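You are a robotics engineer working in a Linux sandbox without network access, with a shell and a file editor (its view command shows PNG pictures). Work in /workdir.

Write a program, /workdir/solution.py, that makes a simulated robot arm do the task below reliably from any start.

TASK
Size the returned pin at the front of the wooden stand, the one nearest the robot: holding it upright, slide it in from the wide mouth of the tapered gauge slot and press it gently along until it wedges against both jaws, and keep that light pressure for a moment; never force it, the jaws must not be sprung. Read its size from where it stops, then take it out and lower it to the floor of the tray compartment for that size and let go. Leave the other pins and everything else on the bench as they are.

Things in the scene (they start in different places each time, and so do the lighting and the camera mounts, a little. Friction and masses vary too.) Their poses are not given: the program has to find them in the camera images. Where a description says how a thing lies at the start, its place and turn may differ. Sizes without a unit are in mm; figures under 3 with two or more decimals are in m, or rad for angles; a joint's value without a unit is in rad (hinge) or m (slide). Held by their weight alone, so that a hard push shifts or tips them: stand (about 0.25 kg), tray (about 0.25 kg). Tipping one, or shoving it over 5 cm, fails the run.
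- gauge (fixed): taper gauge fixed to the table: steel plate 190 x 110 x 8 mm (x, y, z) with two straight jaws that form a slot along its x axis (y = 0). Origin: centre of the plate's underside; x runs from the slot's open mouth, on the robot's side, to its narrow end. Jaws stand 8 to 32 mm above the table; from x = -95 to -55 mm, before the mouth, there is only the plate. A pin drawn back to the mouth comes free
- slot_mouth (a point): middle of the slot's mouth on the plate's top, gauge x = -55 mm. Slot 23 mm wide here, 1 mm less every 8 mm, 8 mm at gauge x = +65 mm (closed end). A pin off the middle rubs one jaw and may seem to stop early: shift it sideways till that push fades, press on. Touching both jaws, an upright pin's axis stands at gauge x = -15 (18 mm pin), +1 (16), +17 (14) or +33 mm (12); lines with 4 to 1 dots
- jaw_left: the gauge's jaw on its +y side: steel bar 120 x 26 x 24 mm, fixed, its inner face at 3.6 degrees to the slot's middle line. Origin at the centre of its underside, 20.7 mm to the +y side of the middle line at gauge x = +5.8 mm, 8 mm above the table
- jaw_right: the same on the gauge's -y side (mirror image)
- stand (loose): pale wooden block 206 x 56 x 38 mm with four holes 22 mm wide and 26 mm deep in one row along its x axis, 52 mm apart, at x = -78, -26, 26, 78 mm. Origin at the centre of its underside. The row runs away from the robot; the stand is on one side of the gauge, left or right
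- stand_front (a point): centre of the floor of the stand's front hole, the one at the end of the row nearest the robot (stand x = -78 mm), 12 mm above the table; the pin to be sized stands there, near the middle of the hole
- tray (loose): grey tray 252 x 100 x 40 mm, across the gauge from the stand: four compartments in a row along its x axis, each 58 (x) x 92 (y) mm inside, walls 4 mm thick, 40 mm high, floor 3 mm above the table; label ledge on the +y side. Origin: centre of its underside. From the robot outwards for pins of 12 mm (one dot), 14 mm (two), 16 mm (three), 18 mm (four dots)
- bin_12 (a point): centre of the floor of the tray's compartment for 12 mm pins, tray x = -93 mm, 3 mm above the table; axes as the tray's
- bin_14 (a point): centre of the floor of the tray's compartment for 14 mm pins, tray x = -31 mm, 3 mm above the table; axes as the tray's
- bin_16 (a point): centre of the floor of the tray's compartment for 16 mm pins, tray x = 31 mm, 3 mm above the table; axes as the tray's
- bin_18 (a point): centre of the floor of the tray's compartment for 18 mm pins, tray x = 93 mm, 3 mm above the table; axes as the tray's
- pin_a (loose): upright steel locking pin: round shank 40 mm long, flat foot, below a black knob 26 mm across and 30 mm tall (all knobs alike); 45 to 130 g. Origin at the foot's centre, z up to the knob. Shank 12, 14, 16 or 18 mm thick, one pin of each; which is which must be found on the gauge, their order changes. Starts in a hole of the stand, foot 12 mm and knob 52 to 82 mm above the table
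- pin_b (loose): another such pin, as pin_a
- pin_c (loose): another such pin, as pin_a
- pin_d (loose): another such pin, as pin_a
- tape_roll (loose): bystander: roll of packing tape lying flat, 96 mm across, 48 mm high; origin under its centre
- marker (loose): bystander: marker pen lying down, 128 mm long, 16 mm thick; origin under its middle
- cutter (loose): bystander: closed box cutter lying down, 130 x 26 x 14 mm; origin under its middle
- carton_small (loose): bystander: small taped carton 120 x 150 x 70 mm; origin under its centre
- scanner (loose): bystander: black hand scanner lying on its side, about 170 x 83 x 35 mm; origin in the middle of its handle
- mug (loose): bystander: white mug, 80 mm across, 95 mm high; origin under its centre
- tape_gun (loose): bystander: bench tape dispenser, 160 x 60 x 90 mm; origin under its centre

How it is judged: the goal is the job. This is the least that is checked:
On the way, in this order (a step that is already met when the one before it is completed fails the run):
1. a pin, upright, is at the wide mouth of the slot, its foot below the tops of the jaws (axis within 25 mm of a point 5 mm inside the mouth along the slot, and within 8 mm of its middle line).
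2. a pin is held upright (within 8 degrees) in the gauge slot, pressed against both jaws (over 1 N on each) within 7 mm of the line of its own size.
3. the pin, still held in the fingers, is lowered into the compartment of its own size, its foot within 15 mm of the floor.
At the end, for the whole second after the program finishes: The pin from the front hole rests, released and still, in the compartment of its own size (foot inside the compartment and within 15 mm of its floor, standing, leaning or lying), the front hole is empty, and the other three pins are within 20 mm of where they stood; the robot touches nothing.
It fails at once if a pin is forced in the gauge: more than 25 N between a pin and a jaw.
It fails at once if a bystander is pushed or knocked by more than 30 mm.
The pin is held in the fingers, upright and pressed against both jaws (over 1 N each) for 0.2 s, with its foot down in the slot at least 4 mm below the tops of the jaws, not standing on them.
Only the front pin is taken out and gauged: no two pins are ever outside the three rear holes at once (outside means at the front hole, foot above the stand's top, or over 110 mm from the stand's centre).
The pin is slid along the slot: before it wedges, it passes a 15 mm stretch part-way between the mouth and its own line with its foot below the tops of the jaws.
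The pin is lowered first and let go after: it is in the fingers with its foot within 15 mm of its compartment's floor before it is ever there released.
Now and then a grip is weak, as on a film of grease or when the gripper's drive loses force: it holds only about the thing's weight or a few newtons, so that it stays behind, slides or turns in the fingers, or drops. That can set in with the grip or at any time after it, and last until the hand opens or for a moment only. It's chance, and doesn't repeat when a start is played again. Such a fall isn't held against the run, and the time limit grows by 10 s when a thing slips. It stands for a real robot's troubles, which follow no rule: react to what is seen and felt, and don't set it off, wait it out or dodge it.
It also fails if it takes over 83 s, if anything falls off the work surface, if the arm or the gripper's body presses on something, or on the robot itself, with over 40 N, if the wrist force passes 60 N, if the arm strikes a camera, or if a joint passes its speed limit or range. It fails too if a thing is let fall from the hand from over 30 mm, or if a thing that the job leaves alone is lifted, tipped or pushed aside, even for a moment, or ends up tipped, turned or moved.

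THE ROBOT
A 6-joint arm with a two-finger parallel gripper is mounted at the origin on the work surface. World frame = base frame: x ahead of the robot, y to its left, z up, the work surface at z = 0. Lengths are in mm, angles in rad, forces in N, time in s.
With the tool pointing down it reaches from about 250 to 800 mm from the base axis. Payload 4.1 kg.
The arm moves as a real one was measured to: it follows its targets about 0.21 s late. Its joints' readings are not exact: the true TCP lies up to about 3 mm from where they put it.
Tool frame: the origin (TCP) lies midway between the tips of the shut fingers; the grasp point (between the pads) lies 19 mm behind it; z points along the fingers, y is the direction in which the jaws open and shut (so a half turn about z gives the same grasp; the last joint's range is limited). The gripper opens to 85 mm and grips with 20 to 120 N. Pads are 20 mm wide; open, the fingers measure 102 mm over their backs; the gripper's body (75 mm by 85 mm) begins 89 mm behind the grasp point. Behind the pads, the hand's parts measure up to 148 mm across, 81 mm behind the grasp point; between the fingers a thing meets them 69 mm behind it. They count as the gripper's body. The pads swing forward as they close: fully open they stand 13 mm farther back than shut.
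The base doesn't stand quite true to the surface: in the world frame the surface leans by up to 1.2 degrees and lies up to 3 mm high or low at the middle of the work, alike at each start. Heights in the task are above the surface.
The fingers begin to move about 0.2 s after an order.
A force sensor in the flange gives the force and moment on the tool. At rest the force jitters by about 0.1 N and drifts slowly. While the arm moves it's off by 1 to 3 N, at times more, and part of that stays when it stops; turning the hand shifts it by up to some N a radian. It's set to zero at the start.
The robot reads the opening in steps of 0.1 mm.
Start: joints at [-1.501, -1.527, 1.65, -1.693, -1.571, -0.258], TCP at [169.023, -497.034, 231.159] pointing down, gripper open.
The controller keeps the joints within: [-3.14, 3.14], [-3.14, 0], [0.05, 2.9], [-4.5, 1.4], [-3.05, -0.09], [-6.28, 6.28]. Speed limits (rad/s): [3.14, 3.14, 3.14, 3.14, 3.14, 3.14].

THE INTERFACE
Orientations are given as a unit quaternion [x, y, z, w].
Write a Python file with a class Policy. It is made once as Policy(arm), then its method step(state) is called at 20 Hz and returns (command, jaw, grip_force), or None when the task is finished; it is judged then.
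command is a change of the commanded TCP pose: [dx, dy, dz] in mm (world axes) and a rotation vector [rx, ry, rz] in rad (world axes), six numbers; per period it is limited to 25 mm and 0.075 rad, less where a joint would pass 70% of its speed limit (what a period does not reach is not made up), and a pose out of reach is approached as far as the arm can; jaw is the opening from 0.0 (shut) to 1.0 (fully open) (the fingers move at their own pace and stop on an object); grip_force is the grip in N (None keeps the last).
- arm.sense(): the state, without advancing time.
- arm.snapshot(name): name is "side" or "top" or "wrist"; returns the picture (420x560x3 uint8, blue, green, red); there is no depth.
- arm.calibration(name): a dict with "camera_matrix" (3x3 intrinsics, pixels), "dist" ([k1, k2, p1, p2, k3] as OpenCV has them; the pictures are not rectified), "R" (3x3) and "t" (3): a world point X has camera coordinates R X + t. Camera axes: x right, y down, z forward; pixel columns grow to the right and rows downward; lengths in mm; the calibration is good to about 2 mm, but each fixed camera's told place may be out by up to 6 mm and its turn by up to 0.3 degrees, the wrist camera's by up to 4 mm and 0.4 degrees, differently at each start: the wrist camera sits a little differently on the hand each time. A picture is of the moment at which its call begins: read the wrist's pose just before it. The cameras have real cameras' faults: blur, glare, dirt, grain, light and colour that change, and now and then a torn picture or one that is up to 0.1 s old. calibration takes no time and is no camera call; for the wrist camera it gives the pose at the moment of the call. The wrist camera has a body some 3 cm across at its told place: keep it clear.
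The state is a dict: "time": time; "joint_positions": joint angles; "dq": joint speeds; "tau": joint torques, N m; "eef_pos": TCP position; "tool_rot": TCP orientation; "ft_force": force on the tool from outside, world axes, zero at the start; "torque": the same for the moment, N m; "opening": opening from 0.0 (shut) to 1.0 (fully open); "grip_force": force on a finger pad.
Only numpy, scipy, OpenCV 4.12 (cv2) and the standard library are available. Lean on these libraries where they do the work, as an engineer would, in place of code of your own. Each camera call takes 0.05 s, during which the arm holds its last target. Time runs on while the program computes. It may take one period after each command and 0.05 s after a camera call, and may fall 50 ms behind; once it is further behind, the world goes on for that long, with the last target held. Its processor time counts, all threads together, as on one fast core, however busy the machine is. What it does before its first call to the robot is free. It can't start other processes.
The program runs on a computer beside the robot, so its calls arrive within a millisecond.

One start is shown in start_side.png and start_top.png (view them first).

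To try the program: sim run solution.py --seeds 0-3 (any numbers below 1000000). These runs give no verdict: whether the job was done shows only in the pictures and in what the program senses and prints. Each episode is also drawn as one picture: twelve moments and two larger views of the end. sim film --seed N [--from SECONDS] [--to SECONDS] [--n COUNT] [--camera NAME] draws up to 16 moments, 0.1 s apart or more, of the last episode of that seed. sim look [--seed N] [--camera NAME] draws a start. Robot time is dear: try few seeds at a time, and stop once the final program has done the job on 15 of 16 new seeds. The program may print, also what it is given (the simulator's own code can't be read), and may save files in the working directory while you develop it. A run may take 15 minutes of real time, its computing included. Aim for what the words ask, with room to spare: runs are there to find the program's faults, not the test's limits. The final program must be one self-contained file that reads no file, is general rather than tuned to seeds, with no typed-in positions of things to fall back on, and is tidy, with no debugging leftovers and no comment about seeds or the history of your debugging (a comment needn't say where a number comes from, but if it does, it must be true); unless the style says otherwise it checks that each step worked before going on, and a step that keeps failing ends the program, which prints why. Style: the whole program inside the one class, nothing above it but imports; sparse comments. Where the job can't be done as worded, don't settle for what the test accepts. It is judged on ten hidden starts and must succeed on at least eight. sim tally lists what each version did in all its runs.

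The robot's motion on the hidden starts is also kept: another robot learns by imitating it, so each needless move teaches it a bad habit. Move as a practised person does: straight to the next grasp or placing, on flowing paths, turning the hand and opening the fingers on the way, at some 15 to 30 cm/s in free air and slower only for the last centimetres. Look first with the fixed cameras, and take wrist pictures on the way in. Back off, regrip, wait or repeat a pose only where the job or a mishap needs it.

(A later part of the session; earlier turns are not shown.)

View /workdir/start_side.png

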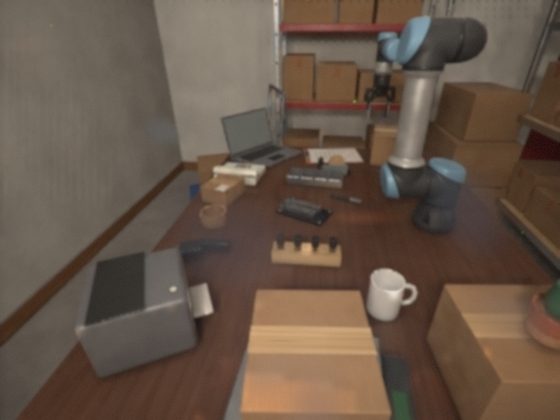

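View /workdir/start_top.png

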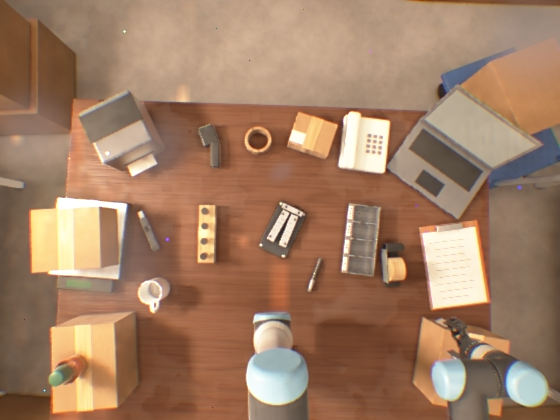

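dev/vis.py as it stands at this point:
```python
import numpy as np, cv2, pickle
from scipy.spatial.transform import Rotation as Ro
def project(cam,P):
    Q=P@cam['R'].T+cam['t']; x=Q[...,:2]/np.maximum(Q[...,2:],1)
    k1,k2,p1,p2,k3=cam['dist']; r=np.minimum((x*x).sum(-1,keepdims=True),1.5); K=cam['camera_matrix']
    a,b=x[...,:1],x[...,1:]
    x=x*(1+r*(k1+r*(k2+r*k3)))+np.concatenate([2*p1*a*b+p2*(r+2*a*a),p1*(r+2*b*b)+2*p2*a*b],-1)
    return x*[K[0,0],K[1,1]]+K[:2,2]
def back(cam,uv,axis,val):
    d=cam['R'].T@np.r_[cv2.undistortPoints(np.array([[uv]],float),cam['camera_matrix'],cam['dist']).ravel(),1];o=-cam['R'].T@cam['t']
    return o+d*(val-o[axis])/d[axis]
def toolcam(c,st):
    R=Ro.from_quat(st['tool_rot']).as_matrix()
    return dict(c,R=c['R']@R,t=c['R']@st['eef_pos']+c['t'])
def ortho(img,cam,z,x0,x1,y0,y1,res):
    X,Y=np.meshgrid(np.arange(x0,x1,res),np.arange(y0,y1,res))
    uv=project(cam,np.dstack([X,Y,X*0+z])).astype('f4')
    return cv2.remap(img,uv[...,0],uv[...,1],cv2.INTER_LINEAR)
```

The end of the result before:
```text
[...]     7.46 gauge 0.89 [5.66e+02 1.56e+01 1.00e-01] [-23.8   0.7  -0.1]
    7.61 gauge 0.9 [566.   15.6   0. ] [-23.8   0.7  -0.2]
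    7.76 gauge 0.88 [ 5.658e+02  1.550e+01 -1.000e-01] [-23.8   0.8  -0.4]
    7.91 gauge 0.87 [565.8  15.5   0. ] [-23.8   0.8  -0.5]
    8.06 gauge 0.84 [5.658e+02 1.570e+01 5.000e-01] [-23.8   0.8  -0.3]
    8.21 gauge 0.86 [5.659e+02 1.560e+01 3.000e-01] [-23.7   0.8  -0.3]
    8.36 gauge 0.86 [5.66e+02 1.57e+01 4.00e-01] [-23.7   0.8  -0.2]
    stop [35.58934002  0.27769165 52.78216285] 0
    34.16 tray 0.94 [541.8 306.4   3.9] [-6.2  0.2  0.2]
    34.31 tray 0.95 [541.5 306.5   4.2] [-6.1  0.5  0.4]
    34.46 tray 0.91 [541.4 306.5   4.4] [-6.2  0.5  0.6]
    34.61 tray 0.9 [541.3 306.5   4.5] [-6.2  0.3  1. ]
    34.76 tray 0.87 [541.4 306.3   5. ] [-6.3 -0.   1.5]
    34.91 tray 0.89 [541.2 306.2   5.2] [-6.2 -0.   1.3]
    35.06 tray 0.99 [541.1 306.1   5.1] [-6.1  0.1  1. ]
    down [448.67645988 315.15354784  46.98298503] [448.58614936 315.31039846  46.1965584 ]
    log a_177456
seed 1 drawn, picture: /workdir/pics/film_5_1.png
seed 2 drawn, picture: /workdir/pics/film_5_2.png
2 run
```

```bash
cd /workdir/dev; cat > t3.py <<'E'
from vis import *
import sys
sh,log,mount=pickle.load(open('../data/%s.pkl'%sys.argv[1],'rb'))
t0,t1,k=map(float,sys.argv[2:5])
for l in [l for l in log if t0<=l['time']<=t1][::int(k)]:
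    R,p=l['poses']['gauge']
    print('%.2f'%l['time'],(R.T@(l['cmd']-p)).round(2),(R.T@(l['eef_pos']-p)).round(2),'F',(R.T@l['ft_force']).round(2),'M',(R.T@l['torque']).round(3),round(l['opening']*85,1),round(l['grip_force'],1))
E
python3 t3.py a_179332 3.8 9 3; python3 t3.py a_179332 9 15 6;python3 t3.py a_179332 15 20.4 1; python3 t3.py a_179332 24 28 2
python3 -c "
from vis import *
ims=[]
for f in ('a_179332','a_177456'):
  sh,log,m=pickle.load(open('../data/%s.pkl'%f,'rb'))
  w=[s for s in sh if s[0]=='wrist']
  for t in (3.8,5,6.6,8.0,16 if f=='a_179332' else 29,22.5 if f=='a_179332' else 35): ims.append(min(w,key=lambda s:abs(s[1]['time']-t))[3])
cv2.imwrite('../pics/a.png',np.vstack([np.hstack(ims[i:i+3]) for i in range(0,12,3)]))
"
```

View /workdir/pics/a.png

View /workdir/pics/film_5_1.png

```text
3.87 [-244.12 -243.94   49.85] [-244.22 -243.69   50.62] F [ 6.34  7.4  -0.9 ] M [ 0.03  -0.045  0.159] 55.3 0.0
4.02 [-244.21 -243.97   50.19] [-244.18 -243.8    50.15] F [ 6.17  7.24 -0.24] M [ 0.036 -0.022  0.158] 55.3 0.0
4.17 [-244.23 -243.97   50.24] [-244.2  -243.94   50.09] F [ 6.13  7.41 -0.69] M [ 0.036 -0.037  0.162] 49.3 0.0
4.32 [-244.23 -243.97   50.24] [-244.22 -243.94   50.19] F [ 5.56  6.5  -0.17] M [-0.08   0.065  0.165] 27.0 0.1
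4.47 [-244.23 -243.97   50.24] [-244.18 -244.2    50.61] F [5.4  9.25 5.99] M [0.725 0.123 0.133] 21.9 69.0
4.62 [-244.23 -243.97   50.24] [-244.17 -244.16   50.58] F [5.36 9.02 5.89] M [0.712 0.088 0.147] 21.9 69.0
4.77 [-244.23 -243.97   50.24] [-244.16 -244.19   50.62] F [5.51 9.38 5.79] M [0.707 0.118 0.166] 21.9 69.0
4.92 [-244.23 -243.97   50.24] [-244.14 -244.19   50.6 ] F [5.5  9.02 5.79] M [0.717 0.1   0.16 ] 21.9 69.0
5.12 [-244.23 -243.97   53.48] [-244.15 -244.15   50.6 ] F [5.51 8.91 5.66] M [0.656 0.11  0.147] 21.9 69.0
5.27 [-244.23 -243.97   69.13] [-244.25 -243.81   51.67] F [ 6.4   7.44 -2.09] M [ 0.05  -0.037  0.186] 21.9 68.8
5.42 [-244.21 -243.95   89.3 ] [-244.28 -243.82   60.3 ] F [ 6.25  5.92 -2.26] M [ 0.026 -0.029  0.153] 21.9 68.8
5.57 [-240.8  -239.06   97.85] [-244.11 -244.04   76.64] F [ 7.42  6.17 -0.51] M [ 0.029 -0.033  0.175] 21.9 68.8
5.72 [-227.5  -220.01   98.21] [-242.54 -241.91   90.34] F [ 5.24  5.87 -1.38] M [-0.035  0.042  0.151] 21.9 68.8
5.87 [-206.29 -189.6    98.18] [-234.78 -230.72   96.  ] F [ 5.74  5.87 -1.18] M [-0.085  0.056  0.142] 21.9 68.8
6.02 [-183.97 -157.62   98.15] [-218.62 -208.2    97.66] F [ 6.76  7.01 -1.61] M [-0.002  0.032  0.142] 21.9 68.8
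6.17 [-156.53 -108.85   97.93] [-199.18 -171.24   98.04] F [ 5.99  6.19 -0.63] M [ 0.016 -0.034  0.142] 21.9 68.8
6.42 [-125.55  -64.44   97.45] [-164.49 -121.7    97.68] F [ 7.19  9.16 -0.93] M [ 0.153 -0.114  0.152] 21.9 68.8
6.62 [-89.01 -11.83  97.93] [-134.71  -79.13   99.6 ] F [ 5.7   8.37 -1.55] M [-0.07   0.073  0.155] 21.9 68.8
6.87 [-74.75   8.05  97.55] [-98.15 -27.14  98.19] F [ 7.72 10.72 -1.37] M [ 0.194 -0.126  0.18 ] 21.9 68.9
7.07 [-73.59   9.34  98.15] [-80.16  -0.7   98.19] F [ 5.72  9.31 -0.76] M [ 0.147 -0.113  0.177] 21.9 68.8
7.32 [-73.7    9.1   96.86] [-74.49   8.38  98.43] F [ 5.45  9.83 -0.52] M [ 0.075 -0.048  0.188] 21.9 68.8
7.52 [-73.95   5.49  77.88] [-73.94   9.41  97.19] F [ 5.25 10.29  0.27] M [ 0.069 -0.043  0.192] 21.9 68.8
7.77 [-74.02   2.02  59.92] [-73.74   7.04  83.95] F [ 5.98  9.69 -0.24] M [ 0.043 -0.029  0.18 ] 21.9 68.8
7.97 [-74.2    0.31  53.6 ] [-74.1    2.93  65.71] F [ 6.93  8.95 -0.79] M [ 0.06  -0.03   0.183] 21.9 68.8
8.22 [-74.49   0.51  53.98] [-74.59   0.97  55.61] F [ 6.51 10.38 -1.87] M [ 0.053 -0.017  0.203] 21.9 68.9
8.42 [-82.1    0.53  56.05] [-82.17   0.65  56.28] F [ 5.68  9.98 -0.83] M [ 0.064 -0.027  0.166] 21.9 68.9
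8.57 [-80.94   0.48  55.76] [-82.17   0.6   56.07] F [ 5.39 10.05 -0.85] M [ 0.056 -0.036  0.183] 21.9 68.9
8.72 [-77.15   0.31  54.8 ] [-81.6    0.56  55.86] F [ 5.31 10.2  -0.96] M [ 0.046 -0.021  0.177] 21.9 68.9
8.87 [-72.49   0.11  53.63] [-79.33   0.44  55.31] F [ 5.12 10.26 -0.31] M [ 0.051 -0.023  0.209] 21.9 68.9
9.02 [-7.025e+01  1.000e-02  5.306e+01] [-75.47   0.3   54.32] F [ 5.68  9.19 -1.77] M [ 0.067 -0.024  0.162] 21.9 68.9
9.32 [-70.   0.  53.] [-70.7    0.09  53.08] F [ 6.   10.77 -1.13] M [ 0.054 -0.04   0.189] 21.9 68.9
9.62 [-67.  -0.  53.] [-70.     0.08  52.94] F [ 5.89 10.37 -0.82] M [ 0.051 -0.028  0.178] 21.9 68.9
9.92 [-61.  -0.  53.] [-6.597e+01  3.000e-02  5.298e+01] F [ 5.11 10.27 -1.54] M [ 0.067 -0.029  0.177] 21.9 68.9
10.22 [-55.  -0.  53.] [-6.014e+01  5.000e-02  5.293e+01] F [ 6.31  8.92 -1.63] M [ 0.045 -0.015  0.173] 21.9 68.9
10.52 [-49.  -0.  53.] [-54.12   0.08  52.93] F [ 6.48  9.96 -0.92] M [ 0.067 -0.041  0.205] 21.9 68.9
10.82 [-43.  -0.  53.] [-4.814e+01  5.000e-02  5.293e+01] F [ 6.38 10.04 -1.16] M [ 0.054 -0.029  0.18 ] 21.9 68.9
11.12 [-37.  -0.  53.] [-42.17   0.06  52.93] F [ 6.03  9.98 -1.8 ] M [ 0.066 -0.009  0.197] 21.9 68.9
11.42 [-34.2  -0.   53. ] [-3.641e+01  3.000e-02  5.295e+01] F [ 6.33  9.58 -1.19] M [ 0.055 -0.045  0.191] 21.9 68.9
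11.72 [-33.  -0.  53.] [-3.417e+01  4.000e-02  5.292e+01] F [ 5.7   9.29 -1.57] M [ 0.054 -0.019  0.168] 21.9 68.9
12.02 [-31.8  -0.   53. ] [-32.87   0.06  52.95] F [ 5.87  8.9  -1.49] M [ 0.05  -0.028  0.18 ] 21.9 68.9
12.32 [-30.6  -0.   53. ] [-3.165e+01  5.000e-02  5.295e+01] F [ 5.63  9.45 -0.93] M [ 0.051 -0.018  0.179] 21.9 68.9
12.62 [-29.4  -0.   53. ] [-30.5    0.06  52.92] F [ 5.82 10.2  -0.04] M [ 0.036 -0.049  0.181] 21.9 68.9
12.92 [-28.2  -0.   53. ] [-29.29   0.1   52.89] F [ 5.76 10.15 -0.72] M [ 0.065 -0.045  0.203] 21.9 68.9
13.22 [-27.  -0.  53.] [-28.04   0.07  52.96] F [ 5.49  9.63 -0.46] M [ 0.05  -0.046  0.187] 21.9 68.9
13.52 [-25.8  -0.   53. ] [-26.86   0.07  52.94] F [ 6.32 10.27 -0.37] M [ 0.052 -0.049  0.207] 21.9 68.9
13.82 [-24.6  -0.   53. ] [-25.68   0.07  52.92] F [ 6.64  9.83 -1.76] M [ 0.078 -0.008  0.194] 21.9 68.9
14.12 [-23.4  -0.   53. ] [-24.46   0.07  52.93] F [ 6.11 10.18 -1.45] M [ 0.077 -0.038  0.192] 21.9 68.9
14.42 [-22.2  -0.   53. ] [-23.3   0.1  52.9] F [ 5.29 10.54 -1.66] M [0.137 0.032 0.186] 21.9 68.9
14.72 [-21.  -0.  53.] [-22.12   0.14  52.87] F [ 5.72 10.62 -1.14] M [0.241 0.074 0.19 ] 21.9 68.9
15.02 [-19.8  -0.   53. ] [-20.92   0.13  52.91] F [ 5.09 10.35 -1.14] M [0.323 0.137 0.184] 21.9 68.9
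15.07 [-19.6  -0.   53. ] [-20.74   0.2   52.84] F [ 5.14 10.81 -1.18] M [0.323 0.135 0.177] 21.9 68.9
15.12 [-19.4  -0.   53. ] [-20.56   0.2   52.83] F [ 4.51 10.56 -0.92] M [0.355 0.167 0.142] 21.9 68.9
15.17 [-19.2  -0.   53. ] [-20.38   0.2   52.82] F [ 4.63 10.54 -1.  ] M [0.379 0.157 0.143] 21.9 68.9
15.22 [-19.  -0.  53.] [-20.18   0.2   52.81] F [ 4.87 10.71 -1.45] M [0.37  0.182 0.179] 21.9 68.9
15.27 [-18.8  -0.   53. ] [-19.93   0.17  52.89] F [ 4.96 11.15 -1.58] M [0.429 0.192 0.191] 21.9 68.9
15.32 [-18.6  -0.   53. ] [-19.74   0.21  52.85] F [ 5.22 10.97 -1.91] M [0.436 0.212 0.191] 21.9 68.9
15.37 [-18.4  -0.   53. ] [-19.57   0.23  52.83] F [ 5.07 10.54 -1.13] M [0.424 0.214 0.171] 21.9 68.9
15.42 [-18.2  -0.   53. ] [-19.4    0.23  52.8 ] F [ 5.17 10.68 -1.26] M [0.454 0.209 0.155] 21.9 68.9
15.47 [-18.  -0.  53.] [-19.17   0.22  52.84] F [ 4.99 10.5  -1.36] M [0.458 0.238 0.172] 21.9 68.9
15.52 [-17.8  -0.   53. ] [-18.99   0.22  52.83] F [ 5.   10.71 -1.51] M [0.481 0.237 0.174] 21.9 68.9
15.57 [-17.6  -0.   53. ] [-18.76   0.26  52.83] F [ 4.89 10.89 -1.79] M [0.504 0.25  0.171] 21.9 68.9
15.62 [-17.4  -0.   53. ] [-18.58   0.23  52.79] F [ 4.5  10.85 -1.76] M [0.516 0.274 0.166] 21.9 68.9
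15.67 [-17.2  -0.   53. ] [-18.4    0.26  52.81] F [ 4.47 11.01 -1.67] M [0.522 0.271 0.167] 21.9 68.9
15.72 [-17.  -0.  53.] [-18.21   0.28  52.79] F [ 4.64 11.2  -1.71] M [0.54  0.277 0.177] 21.9 68.9
15.77 [-16.8  -0.   53. ] [-17.99   0.28  52.8 ] F [ 4.7  11.75 -1.8 ] M [0.57  0.284 0.175] 21.9 68.9
15.82 [-16.6  -0.   53. ] [-17.84   0.28  52.76] F [ 4.51 11.7  -2.02] M [0.588 0.316 0.166] 21.9 68.9
15.87 [-16.4  -0.   53. ] [-17.62   0.29  52.79] F [ 3.94 11.54 -1.69] M [0.605 0.301 0.165] 21.9 68.9
15.92 [-16.2  -0.   53. ] [-17.4    0.27  52.81] F [ 4.25 12.16 -1.83] M [0.621 0.332 0.171] 21.9 68.9
15.97 [-16.  -0.  53.] [-17.23   0.31  52.78] F [ 3.93 12.02 -1.5 ] M [0.629 0.316 0.183] 21.9 68.9
16.02 [-15.8  -0.   53. ] [-17.     0.33  52.8 ] F [ 3.77 11.86 -1.11] M [0.64  0.371 0.179] 21.9 68.9
16.07 [-15.6  -0.   53. ] [-16.82   0.31  52.77] F [ 3.52 11.88 -1.27] M [0.661 0.366 0.179] 21.9 68.9
16.12 [-15.4  -0.   53. ] [-16.65   0.34  52.77] F [ 3.78 11.55 -1.26] M [0.672 0.364 0.182] 21.9 68.9
16.17 [-15.2  -0.   53. ] [-16.44   0.33  52.76] F [ 3.96 11.74 -1.03] M [0.695 0.367 0.156] 21.9 68.9
16.22 [-15.  -0.  53.] [-16.23   0.35  52.78] F [ 3.66 11.65 -0.84] M [0.705 0.367 0.168] 21.9 68.9
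16.27 [-14.8  -0.   53. ] [-16.02   0.34  52.77] F [ 3.77 12.36 -1.09] M [0.734 0.402 0.155] 21.9 68.9
16.32 [-14.6  -0.   53. ] [-15.84   0.36  52.75] F [ 4.27 12.31 -0.95] M [0.756 0.399 0.177] 21.9 68.9
16.37 [-14.4  -0.   53. ] [-15.65   0.33  52.76] F [ 3.73 11.8  -1.02] M [0.743 0.394 0.164] 21.9 68.9
16.42 [-14.2  -0.   53. ] [-15.45   0.35  52.76] F [ 3.93 11.82 -0.95] M [0.778 0.41  0.149] 21.9 68.9
16.47 [-14.  -0.  53.] [-15.26   0.37  52.74] F [ 3.9  11.96 -1.08] M [0.807 0.446 0.158] 21.9 68.9
16.52 [-13.8  -0.   53. ] [-15.05   0.41  52.74] F [ 3.67 12.24 -1.02] M [0.828 0.453 0.158] 21.9 68.9
16.57 [-13.6  -0.   53. ] [-14.86   0.37  52.74] F [ 3.61 12.31 -0.99] M [0.86  0.479 0.168] 21.9 68.9
16.62 [-13.4  -0.   53. ] [-14.66   0.36  52.77] F [ 4.05 12.75 -0.54] M [0.855 0.504 0.172] 21.9 68.9
16.67 [-13.2  -0.   53. ] [-14.47   0.42  52.71] F [ 3.47 12.69 -0.5 ] M [0.879 0.538 0.192] 21.9 68.9
16.72 [-13.  -0.  53.] [-14.33   0.4   52.71] F [ 3.38 12.79 -0.21] M [0.889 0.551 0.166] 21.9 68.9
16.77 [-12.8  -0.   53. ] [-14.11   0.39  52.71] F [ 3.29 12.53 -0.36] M [0.932 0.601 0.166] 21.9 68.9
16.82 [-12.6  -0.   53. ] [-13.92   0.43  52.73] F [ 2.95 12.66 -0.25] M [0.96  0.629 0.167] 21.9 68.9
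16.87 [-12.4  -0.   53. ] [-13.73   0.43  52.7 ] F [ 3.59 12.82 -0.34] M [0.975 0.683 0.15 ] 21.9 68.9
16.92 [-12.2  -0.   53. ] [-13.52   0.42  52.72] F [ 3.22 12.69 -0.21] M [0.987 0.689 0.147] 21.9 68.9
16.97 [-12.  -0.  53.] [-13.35   0.43  52.7 ] F [2.860e+00 1.272e+01 1.000e-02] M [1.011 0.75  0.148] 21.9 68.9
17.02 [-11.8  -0.   53. ] [-13.11   0.45  52.71] F [ 2.7  12.76  0.08] M [1.03  0.78  0.144] 21.9 68.9
17.07 [-11.6  -0.   53. ] [-12.97   0.46  52.71] F [ 2.7  12.94  0.1 ] M [1.096 0.829 0.145] 21.9 68.9
17.12 [-11.4  -0.   53. ] [-12.76   0.49  52.7 ] F [ 2.82 13.05  0.22] M [1.097 0.875 0.154] 21.9 69.0
17.17 [-11.2  -0.   53. ] [-12.58   0.44  52.69] F [ 2.68 13.43  0.76] M [1.139 0.895 0.162] 21.9 69.0
17.22 [-11.2  -0.   53. ] [-12.39   0.43  52.71] F [ 2.68 13.74  0.64] M [1.158 0.949 0.152] 21.9 69.0
17.27 [-11.2  -0.   53. ] [-12.21   0.48  52.69] F [ 2.53 13.54  0.78] M [1.165 1.001 0.158] 21.9 69.0
17.32 [-11.2  -0.   53. ] [-12.01   0.5   52.68] F [ 2.64 13.45  0.76] M [1.207 1.037 0.157] 21.9 69.0
17.37 [-11.2  -0.   53. ] [-11.88   0.5   52.7 ] F [ 2.85 13.23  0.44] M [1.216 1.071 0.161] 21.9 69.0
17.42 [-11.2  -0.   53. ] [-11.76   0.47  52.71] F [ 2.56 13.58  0.68] M [1.22  1.087 0.167] 21.9 69.0
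17.47 [-11.2  -0.   53. ] [-11.71   0.49  52.72] F [ 2.63 13.5   0.91] M [1.239 1.106 0.166] 21.9 69.0
17.52 [-11.2  -0.   53. ] [-11.71   0.53  52.69] F [ 2.53 13.29  0.86] M [1.239 1.138 0.155] 21.9 69.0
17.57 [-11.2  -0.   53. ] [-11.67   0.47  52.71] F [ 2.3  13.46  1.13] M [1.229 1.182 0.164] 21.9 69.0
17.62 [-11.2  -0.   53. ] [-11.66   0.5   52.67] F [ 2.25 13.65  1.01] M [1.262 1.199 0.161] 21.9 69.0
17.67 [-11.2  -0.   53. ] [-11.65   0.43  52.7 ] F [ 2.21 13.63  1.02] M [1.228 1.226 0.15 ] 21.9 69.0
17.72 [-11.2  -0.   53. ] [-11.65   0.51  52.68] F [ 2.29 13.62  0.97] M [1.247 1.217 0.156] 21.9 69.0
17.77 [-11.2  -0.   53. ] [-11.64   0.5   52.7 ] F [ 2.07 13.59  1.06] M [1.242 1.224 0.156] 21.9 69.0
17.82 [-11.2  -0.   53. ] [-11.61   0.47  52.73] F [ 2.12 13.66  0.97] M [1.236 1.205 0.165] 21.9 69.0
17.87 [-11.2  -0.   53. ] [-11.63   0.49  52.7 ] F [ 2.42 13.64  1.08] M [1.263 1.205 0.142] 21.9 69.0
17.92 [-11.2  -0.   53. ] [-11.61   0.49  52.71] F [ 2.52 13.63  1.08] M [1.229 1.226 0.152] 21.9 69.0
17.97 [-11.2  -0.   53. ] [-11.66   0.49  52.67] F [ 2.43 13.7   1.14] M [1.25  1.2   0.138] 21.9 69.0
18.02 [-11.2  -0.   53. ] [-11.61   0.47  52.73] F [ 2.24 13.69  1.11] M [1.254 1.22  0.155] 21.9 69.0
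18.07 [-11.2  -0.   53. ] [-11.62   0.51  52.71] F [ 2.26 13.77  1.17] M [1.238 1.199 0.151] 21.9 69.0
18.12 [-11.2  -0.   53. ] [-11.66   0.48  52.68] F [ 2.38 13.5   1.09] M [1.254 1.194 0.133] 21.9 69.0
18.17 [-11.2  -0.   53. ] [-11.65   0.51  52.69] F [ 2.24 13.6   1.15] M [1.258 1.206 0.166] 21.9 69.0
18.22 [-1.12e+01  3.00e-02  5.30e+01] [-11.62   0.47  52.7 ] F [ 2.35 13.68  1.26] M [1.253 1.22  0.158] 21.9 69.0
18.32 [-11.2    0.06  53.  ] [-11.62   0.48  52.71] F [ 2.18 13.66  1.08] M [1.232 1.219 0.142] 21.9 69.0
18.37 [-11.2    0.09  53.  ] [-11.67   0.48  52.63] F [ 2.38 13.52  1.33] M [1.236 1.205 0.154] 21.9 69.0
18.42 [-11.2    0.12  53.  ] [-11.62   0.5   52.68] F [ 2.1  13.6   1.06] M [1.208 1.206 0.153] 21.9 69.0
18.47 [-11.2    0.15  53.  ] [-11.65   0.5   52.69] F [ 2.15 13.35  1.19] M [1.185 1.195 0.158] 21.9 69.0
18.52 [-11.2    0.18  53.  ] [-11.64   0.55  52.67] F [ 2.6  13.32  0.69] M [1.126 1.086 0.136] 21.9 69.0
18.57 [-11.2    0.21  53.  ] [-11.62   0.52  52.7 ] F [ 2.45 13.27  0.76] M [1.077 1.074 0.153] 21.9 69.0
18.62 [-11.2    0.24  53.  ] [-11.62   0.55  52.7 ] F [ 2.83 13.08  0.36] M [1.035 1.085 0.155] 21.9 69.0
18.67 [-11.2    0.21  53.  ] [-11.54   0.54  52.74] F [ 3.35 12.63 -0.16] M [1.005 0.862 0.161] 21.9 69.0
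18.72 [-11.2    0.18  53.  ] [-11.53   0.59  52.72] F [ 3.9  12.45 -0.67] M [0.936 0.679 0.163] 21.9 69.0
18.77 [-11.2    0.15  53.  ] [-11.55   0.61  52.7 ] F [ 4.22 12.42 -0.8 ] M [0.885 0.634 0.165] 21.9 69.0
18.82 [-11.2    0.12  53.  ] [-11.5    0.6   52.73] F [ 3.88 12.21 -0.95] M [0.878 0.614 0.149] 21.9 69.0
18.87 [-11.2    0.09  53.  ] [-11.51   0.59  52.72] F [ 4.02 12.07 -0.82] M [0.902 0.631 0.169] 21.9 69.0
18.92 [-11.2    0.06  53.  ] [-11.51   0.58  52.72] F [ 3.83 12.16 -0.79] M [0.897 0.642 0.152] 21.9 69.0
18.97 [-1.12e+01  3.00e-02  5.30e+01] [-11.55   0.54  52.68] F [ 3.92 12.17 -0.73] M [0.928 0.649 0.153] 21.9 69.0
19.02 [-11.2  -0.   53. ] [-11.51   0.54  52.72] F [ 3.86 12.24 -0.8 ] M [0.953 0.65  0.15 ] 21.9 69.0
19.07 [-1.12e+01 -3.00e-02  5.30e+01] [-11.55   0.5   52.72] F [ 3.83 12.28 -0.52] M [0.958 0.68  0.141] 21.9 69.0
19.12 [-11.2   -0.06  53.  ] [-11.51   0.5   52.71] F [ 3.66 12.49 -0.65] M [0.988 0.663 0.137] 21.9 69.0
19.17 [-11.2   -0.09  53.  ] [-11.53   0.5   52.71] F [ 3.59 12.41 -0.36] M [1.027 0.686 0.158] 21.9 69.0
19.22 [-11.2   -0.12  53.  ] [-11.52   0.48  52.74] F [ 3.64 12.44 -0.32] M [1.081 0.706 0.179] 21.9 69.0
19.27 [-11.2   -0.15  53.  ] [-11.49   0.47  52.72] F [ 3.49 12.63 -0.21] M [1.133 0.708 0.152] 21.9 69.0
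19.32 [-11.2   -0.18  53.  ] [-11.52   0.46  52.69] F [ 3.87 12.82 -0.12] M [1.201 0.725 0.145] 21.9 69.0
19.37 [-11.2   -0.21  53.  ] [-11.49   0.44  52.72] F [ 3.7  12.86 -0.06] M [1.237 0.753 0.145] 21.9 69.0
19.42 [-11.2   -0.24  53.  ] [-11.52   0.45  52.68] F [ 3.74 13.08 -0.05] M [1.301 0.733 0.139] 21.9 69.0
19.47 [-11.2   -0.21  53.  ] [-11.53   0.43  52.7 ] F [ 3.55 13.13  0.26] M [1.336 0.746 0.154] 21.9 69.0
19.52 [-11.2   -0.18  53.  ] [-11.49   0.38  52.71] F [ 3.57 13.24  0.37] M [1.41  0.746 0.143] 21.9 69.0
19.57 [-11.2   -0.15  53.  ] [-11.52   0.39  52.7 ] F [ 3.56 13.43  0.47] M [1.454 0.766 0.149] 21.9 69.0
19.62 [-11.2   -0.12  53.  ] [-11.5    0.4   52.71] F [ 3.54 13.57  0.41] M [1.461 0.757 0.145] 21.9 69.0
19.67 [-11.2   -0.09  53.  ] [-11.49   0.43  52.74] F [ 3.52 13.48  0.35] M [1.466 0.778 0.142] 21.9 69.0
19.72 [-11.2   -0.06  53.  ] [-11.49   0.42  52.71] F [ 3.43 13.57  0.4 ] M [1.431 0.78  0.138] 21.9 69.0
19.77 [-1.12e+01 -3.00e-02  5.30e+01] [-11.48   0.43  52.72] F [ 3.4  13.32  0.  ] M [1.409 0.754 0.133] 21.9 69.0
19.82 [-11.2  -0.   53. ] [-11.47   0.43  52.72] F [ 3.48 13.29  0.16] M [1.397 0.743 0.137] 21.9 69.0
19.87 [-11.22  -0.    53.  ] [-11.51   0.51  52.7 ] F [ 3.6  13.13 -0.  ] M [1.347 0.752 0.124] 21.9 69.0
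19.92 [-11.38  -0.    53.  ] [-11.47   0.49  52.71] F [ 3.56 13.04  0.14] M [1.343 0.716 0.138] 21.9 69.0
19.97 [-11.76  -0.    53.  ] [-11.52   0.49  52.71] F [ 3.770e+00  1.312e+01 -1.000e-02] M [1.322 0.701 0.156] 21.9 69.0
20.02 [-12.43  -0.    53.  ] [-11.51   0.52  52.71] F [ 3.75 12.88 -0.22] M [1.265 0.651 0.144] 21.9 69.0
20.07 [-13.43  -0.    53.  ] [-11.6    0.47  52.71] F [ 3.73 12.76 -0.58] M [1.217 0.545 0.155] 21.9 69.0
20.12 [-14.76  -0.    53.  ] [-11.69   0.44  52.74] F [ 4.99 12.6  -1.44] M [1.098 0.249 0.143] 21.9 69.0
20.17 [-16.38  -0.    53.  ] [-11.95   0.47  52.76] F [ 6.48 12.49 -2.36] M [ 1.04  -0.234  0.188] 21.9 69.0
20.22 [-18.22  -0.    53.  ] [-12.34   0.46  52.78] F [ 6.82 12.63 -1.64] M [ 1.018 -0.455  0.188] 21.9 69.0
20.27 [-20.12  -0.    53.  ] [-13.06   0.45  52.84] F [ 7.44 12.09 -2.  ] M [ 0.95  -0.437  0.192] 21.9 69.0
20.32 [-21.87  -0.    53.  ] [-14.09   0.4   52.87] F [ 7.18 12.04 -2.24] M [ 0.841 -0.42   0.199] 21.9 69.0
20.37 [-23.35  -0.    53.  ] [-15.45   0.39  52.83] F [ 7.32 12.13 -1.67] M [ 0.75  -0.346  0.221] 21.9 69.0
24.02 [123.62 193.26  52.59] [123.57 193.32  53.67] F [ 6.63  6.65 -1.33] M [ 0.054 -0.018  0.149] 21.9 68.9
24.12 [123.62 193.25  51.99] [123.56 193.32  53.28] F [ 6.48  6.27 -1.42] M [ 0.054 -0.036  0.139] 21.9 68.9
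24.22 [123.62 193.24  51.39] [123.55 193.29  52.75] F [ 6.4   7.   -0.96] M [ 0.052 -0.043  0.153] 21.9 68.9
24.32 [123.62 193.23  50.79] [123.53 193.35  52.17] F [ 6.01  6.53 -0.84] M [ 0.025 -0.054  0.158] 21.9 68.9
24.42 [123.62 193.22  50.19] [123.58 193.26  51.63] F [ 6.23  7.22 -1.02] M [ 0.048 -0.038  0.147] 21.9 68.9
24.52 [123.62 193.21  49.59] [123.56 193.28  51.06] F [ 6.72  7.1  -1.4 ] M [ 0.041 -0.045  0.17 ] 21.9 68.9
24.62 [123.61 193.2   48.99] [123.57 193.25  50.44] F [ 6.64  6.77 -1.19] M [ 0.044 -0.038  0.149] 21.9 68.9
24.72 [123.61 193.19  48.39] [123.54 193.26  49.81] F [ 6.69  7.38 -0.71] M [ 0.035 -0.04   0.184] 21.9 68.9
24.82 [123.61 193.18  47.79] [123.56 193.23  49.24] F [ 6.35  6.85 -0.9 ] M [ 0.04  -0.027  0.159] 21.9 68.9
24.92 [123.61 193.17  47.19] [123.52 193.25  48.61] F [ 6.6   6.73 -0.81] M [ 0.028 -0.031  0.161] 21.9 68.9
25.02 [123.61 193.16  46.59] [123.54 193.21  48.04] F [ 6.83  6.37 -0.9 ] M [ 0.025 -0.041  0.166] 21.9 68.9
25.12 [123.61 193.15  45.99] [123.56 193.24  47.44] F [ 7.06  6.5  -0.76] M [ 0.036 -0.027  0.152] 21.9 68.9
25.22 [123.6  193.14  45.39] [123.51 193.21  46.81] F [ 6.94  7.16 -0.33] M [ 0.037 -0.039  0.16 ] 21.9 68.9
25.32 [123.6  193.14  45.39] [123.67 193.15  46.45] F [5.39 7.14 6.15] M [0.079 0.521 0.161] 21.9 69.5
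25.42 [123.6  193.14  45.39] [123.84 193.09  46.38] F [ 3.14  7.39 10.5 ] M [0.122 1.088 0.162] 21.9 70.0
25.52 [123.6  193.14  45.39] [123.93 193.05  46.34] F [ 2.64  7.45 12.22] M [0.122 1.344 0.129] 21.9 70.2
25.62 [123.6  193.14  45.39] [123.91 193.03  46.29] F [ 2.54  7.44 12.91] M [0.131 1.454 0.146] 21.9 70.3
25.72 [123.6  193.14  45.39] [123.92 193.03  46.27] F [ 2.5   7.57 13.22] M [0.139 1.479 0.14 ] 21.9 70.3
25.82 [123.6  193.14  45.39] [123.98 193.02  46.33] F [ 2.37  7.38 13.4 ] M [0.141 1.502 0.122] 21.9 70.3
25.92 [123.6  193.14  45.39] [123.94 193.03  46.27] F [ 2.45  7.39 13.39] M [0.146 1.495 0.14 ] 21.9 70.3
26.02 [123.6  193.14  45.39] [123.78 193.13  45.84] F [ 6.19  6.58 -0.17] M [ 0.034 -0.011  0.138] 27.8 0.0
26.12 [123.6  193.14  45.39] [123.64 193.17  45.48] F [ 6.09  6.04 -0.37] M [ 0.038 -0.023  0.141] 42.7 0.0
26.22 [123.6  193.14  45.39] [123.6  193.17  45.42] F [ 6.09  6.34 -0.36] M [ 0.046 -0.045  0.143] 51.0 0.0
26.32 [123.6  193.14  45.39] [123.6  193.15  45.39] F [ 6.11  6.24 -0.35] M [ 0.032 -0.022  0.156] 51.0 0.0
26.42 [123.61 193.16  46.36] [123.6  193.17  45.41] F [ 5.93  6.31 -0.45] M [ 0.018 -0.038  0.125] 51.0 0.0
26.52 [123.62 193.26  52.22] [123.53 193.14  45.43] F [ 6.29  6.19 -0.66] M [ 0.031 -0.004  0.147] 51.0 0.0
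26.62 [123.66 193.47  65.14] [123.52 193.21  46.75] F [ 6.62  6.41 -0.7 ] M [ 0.036 -0.036  0.167] 51.0 0.0
26.72 [123.71 193.78  83.79] [123.45 193.33  51.46] F [ 5.99  6.92 -1.07] M [ 0.024 -0.03   0.148] 51.0 0.0
26.82 [123.76 194.06 100.97] [123.58 193.45  61.51] F [ 5.86  6.46 -0.59] M [ 0.044 -0.042  0.17 ] 51.0 0.0
26.92 [123.79 194.23 111.35] [123.87 193.62  76.13] F [ 6.35  7.   -0.51] M [ 0.053 -0.027  0.165] 51.0 0.0
27.02 [123.8  194.29 115.1 ] [124.18 193.78  91.41] F [6.76 6.74 1.07] M [ 0.027 -0.021  0.15 ] 51.0 0.0
27.12 [123.8  194.3  115.38] [124.2  194.02 103.17] F [5.85 6.45 0.91] M [ 0.044 -0.033  0.155] 51.0 0.0
27.22 [123.8  194.3  115.38] [124.08 194.17 110.03] F [6.61 6.13 0.11] M [ 0.045 -0.009  0.14 ] 51.0 0.0
27.32 [123.8  194.3  115.38] [123.95 194.23 113.19] F [ 6.26  6.52 -0.05] M [ 0.042 -0.032  0.152] 51.0 0.0
```

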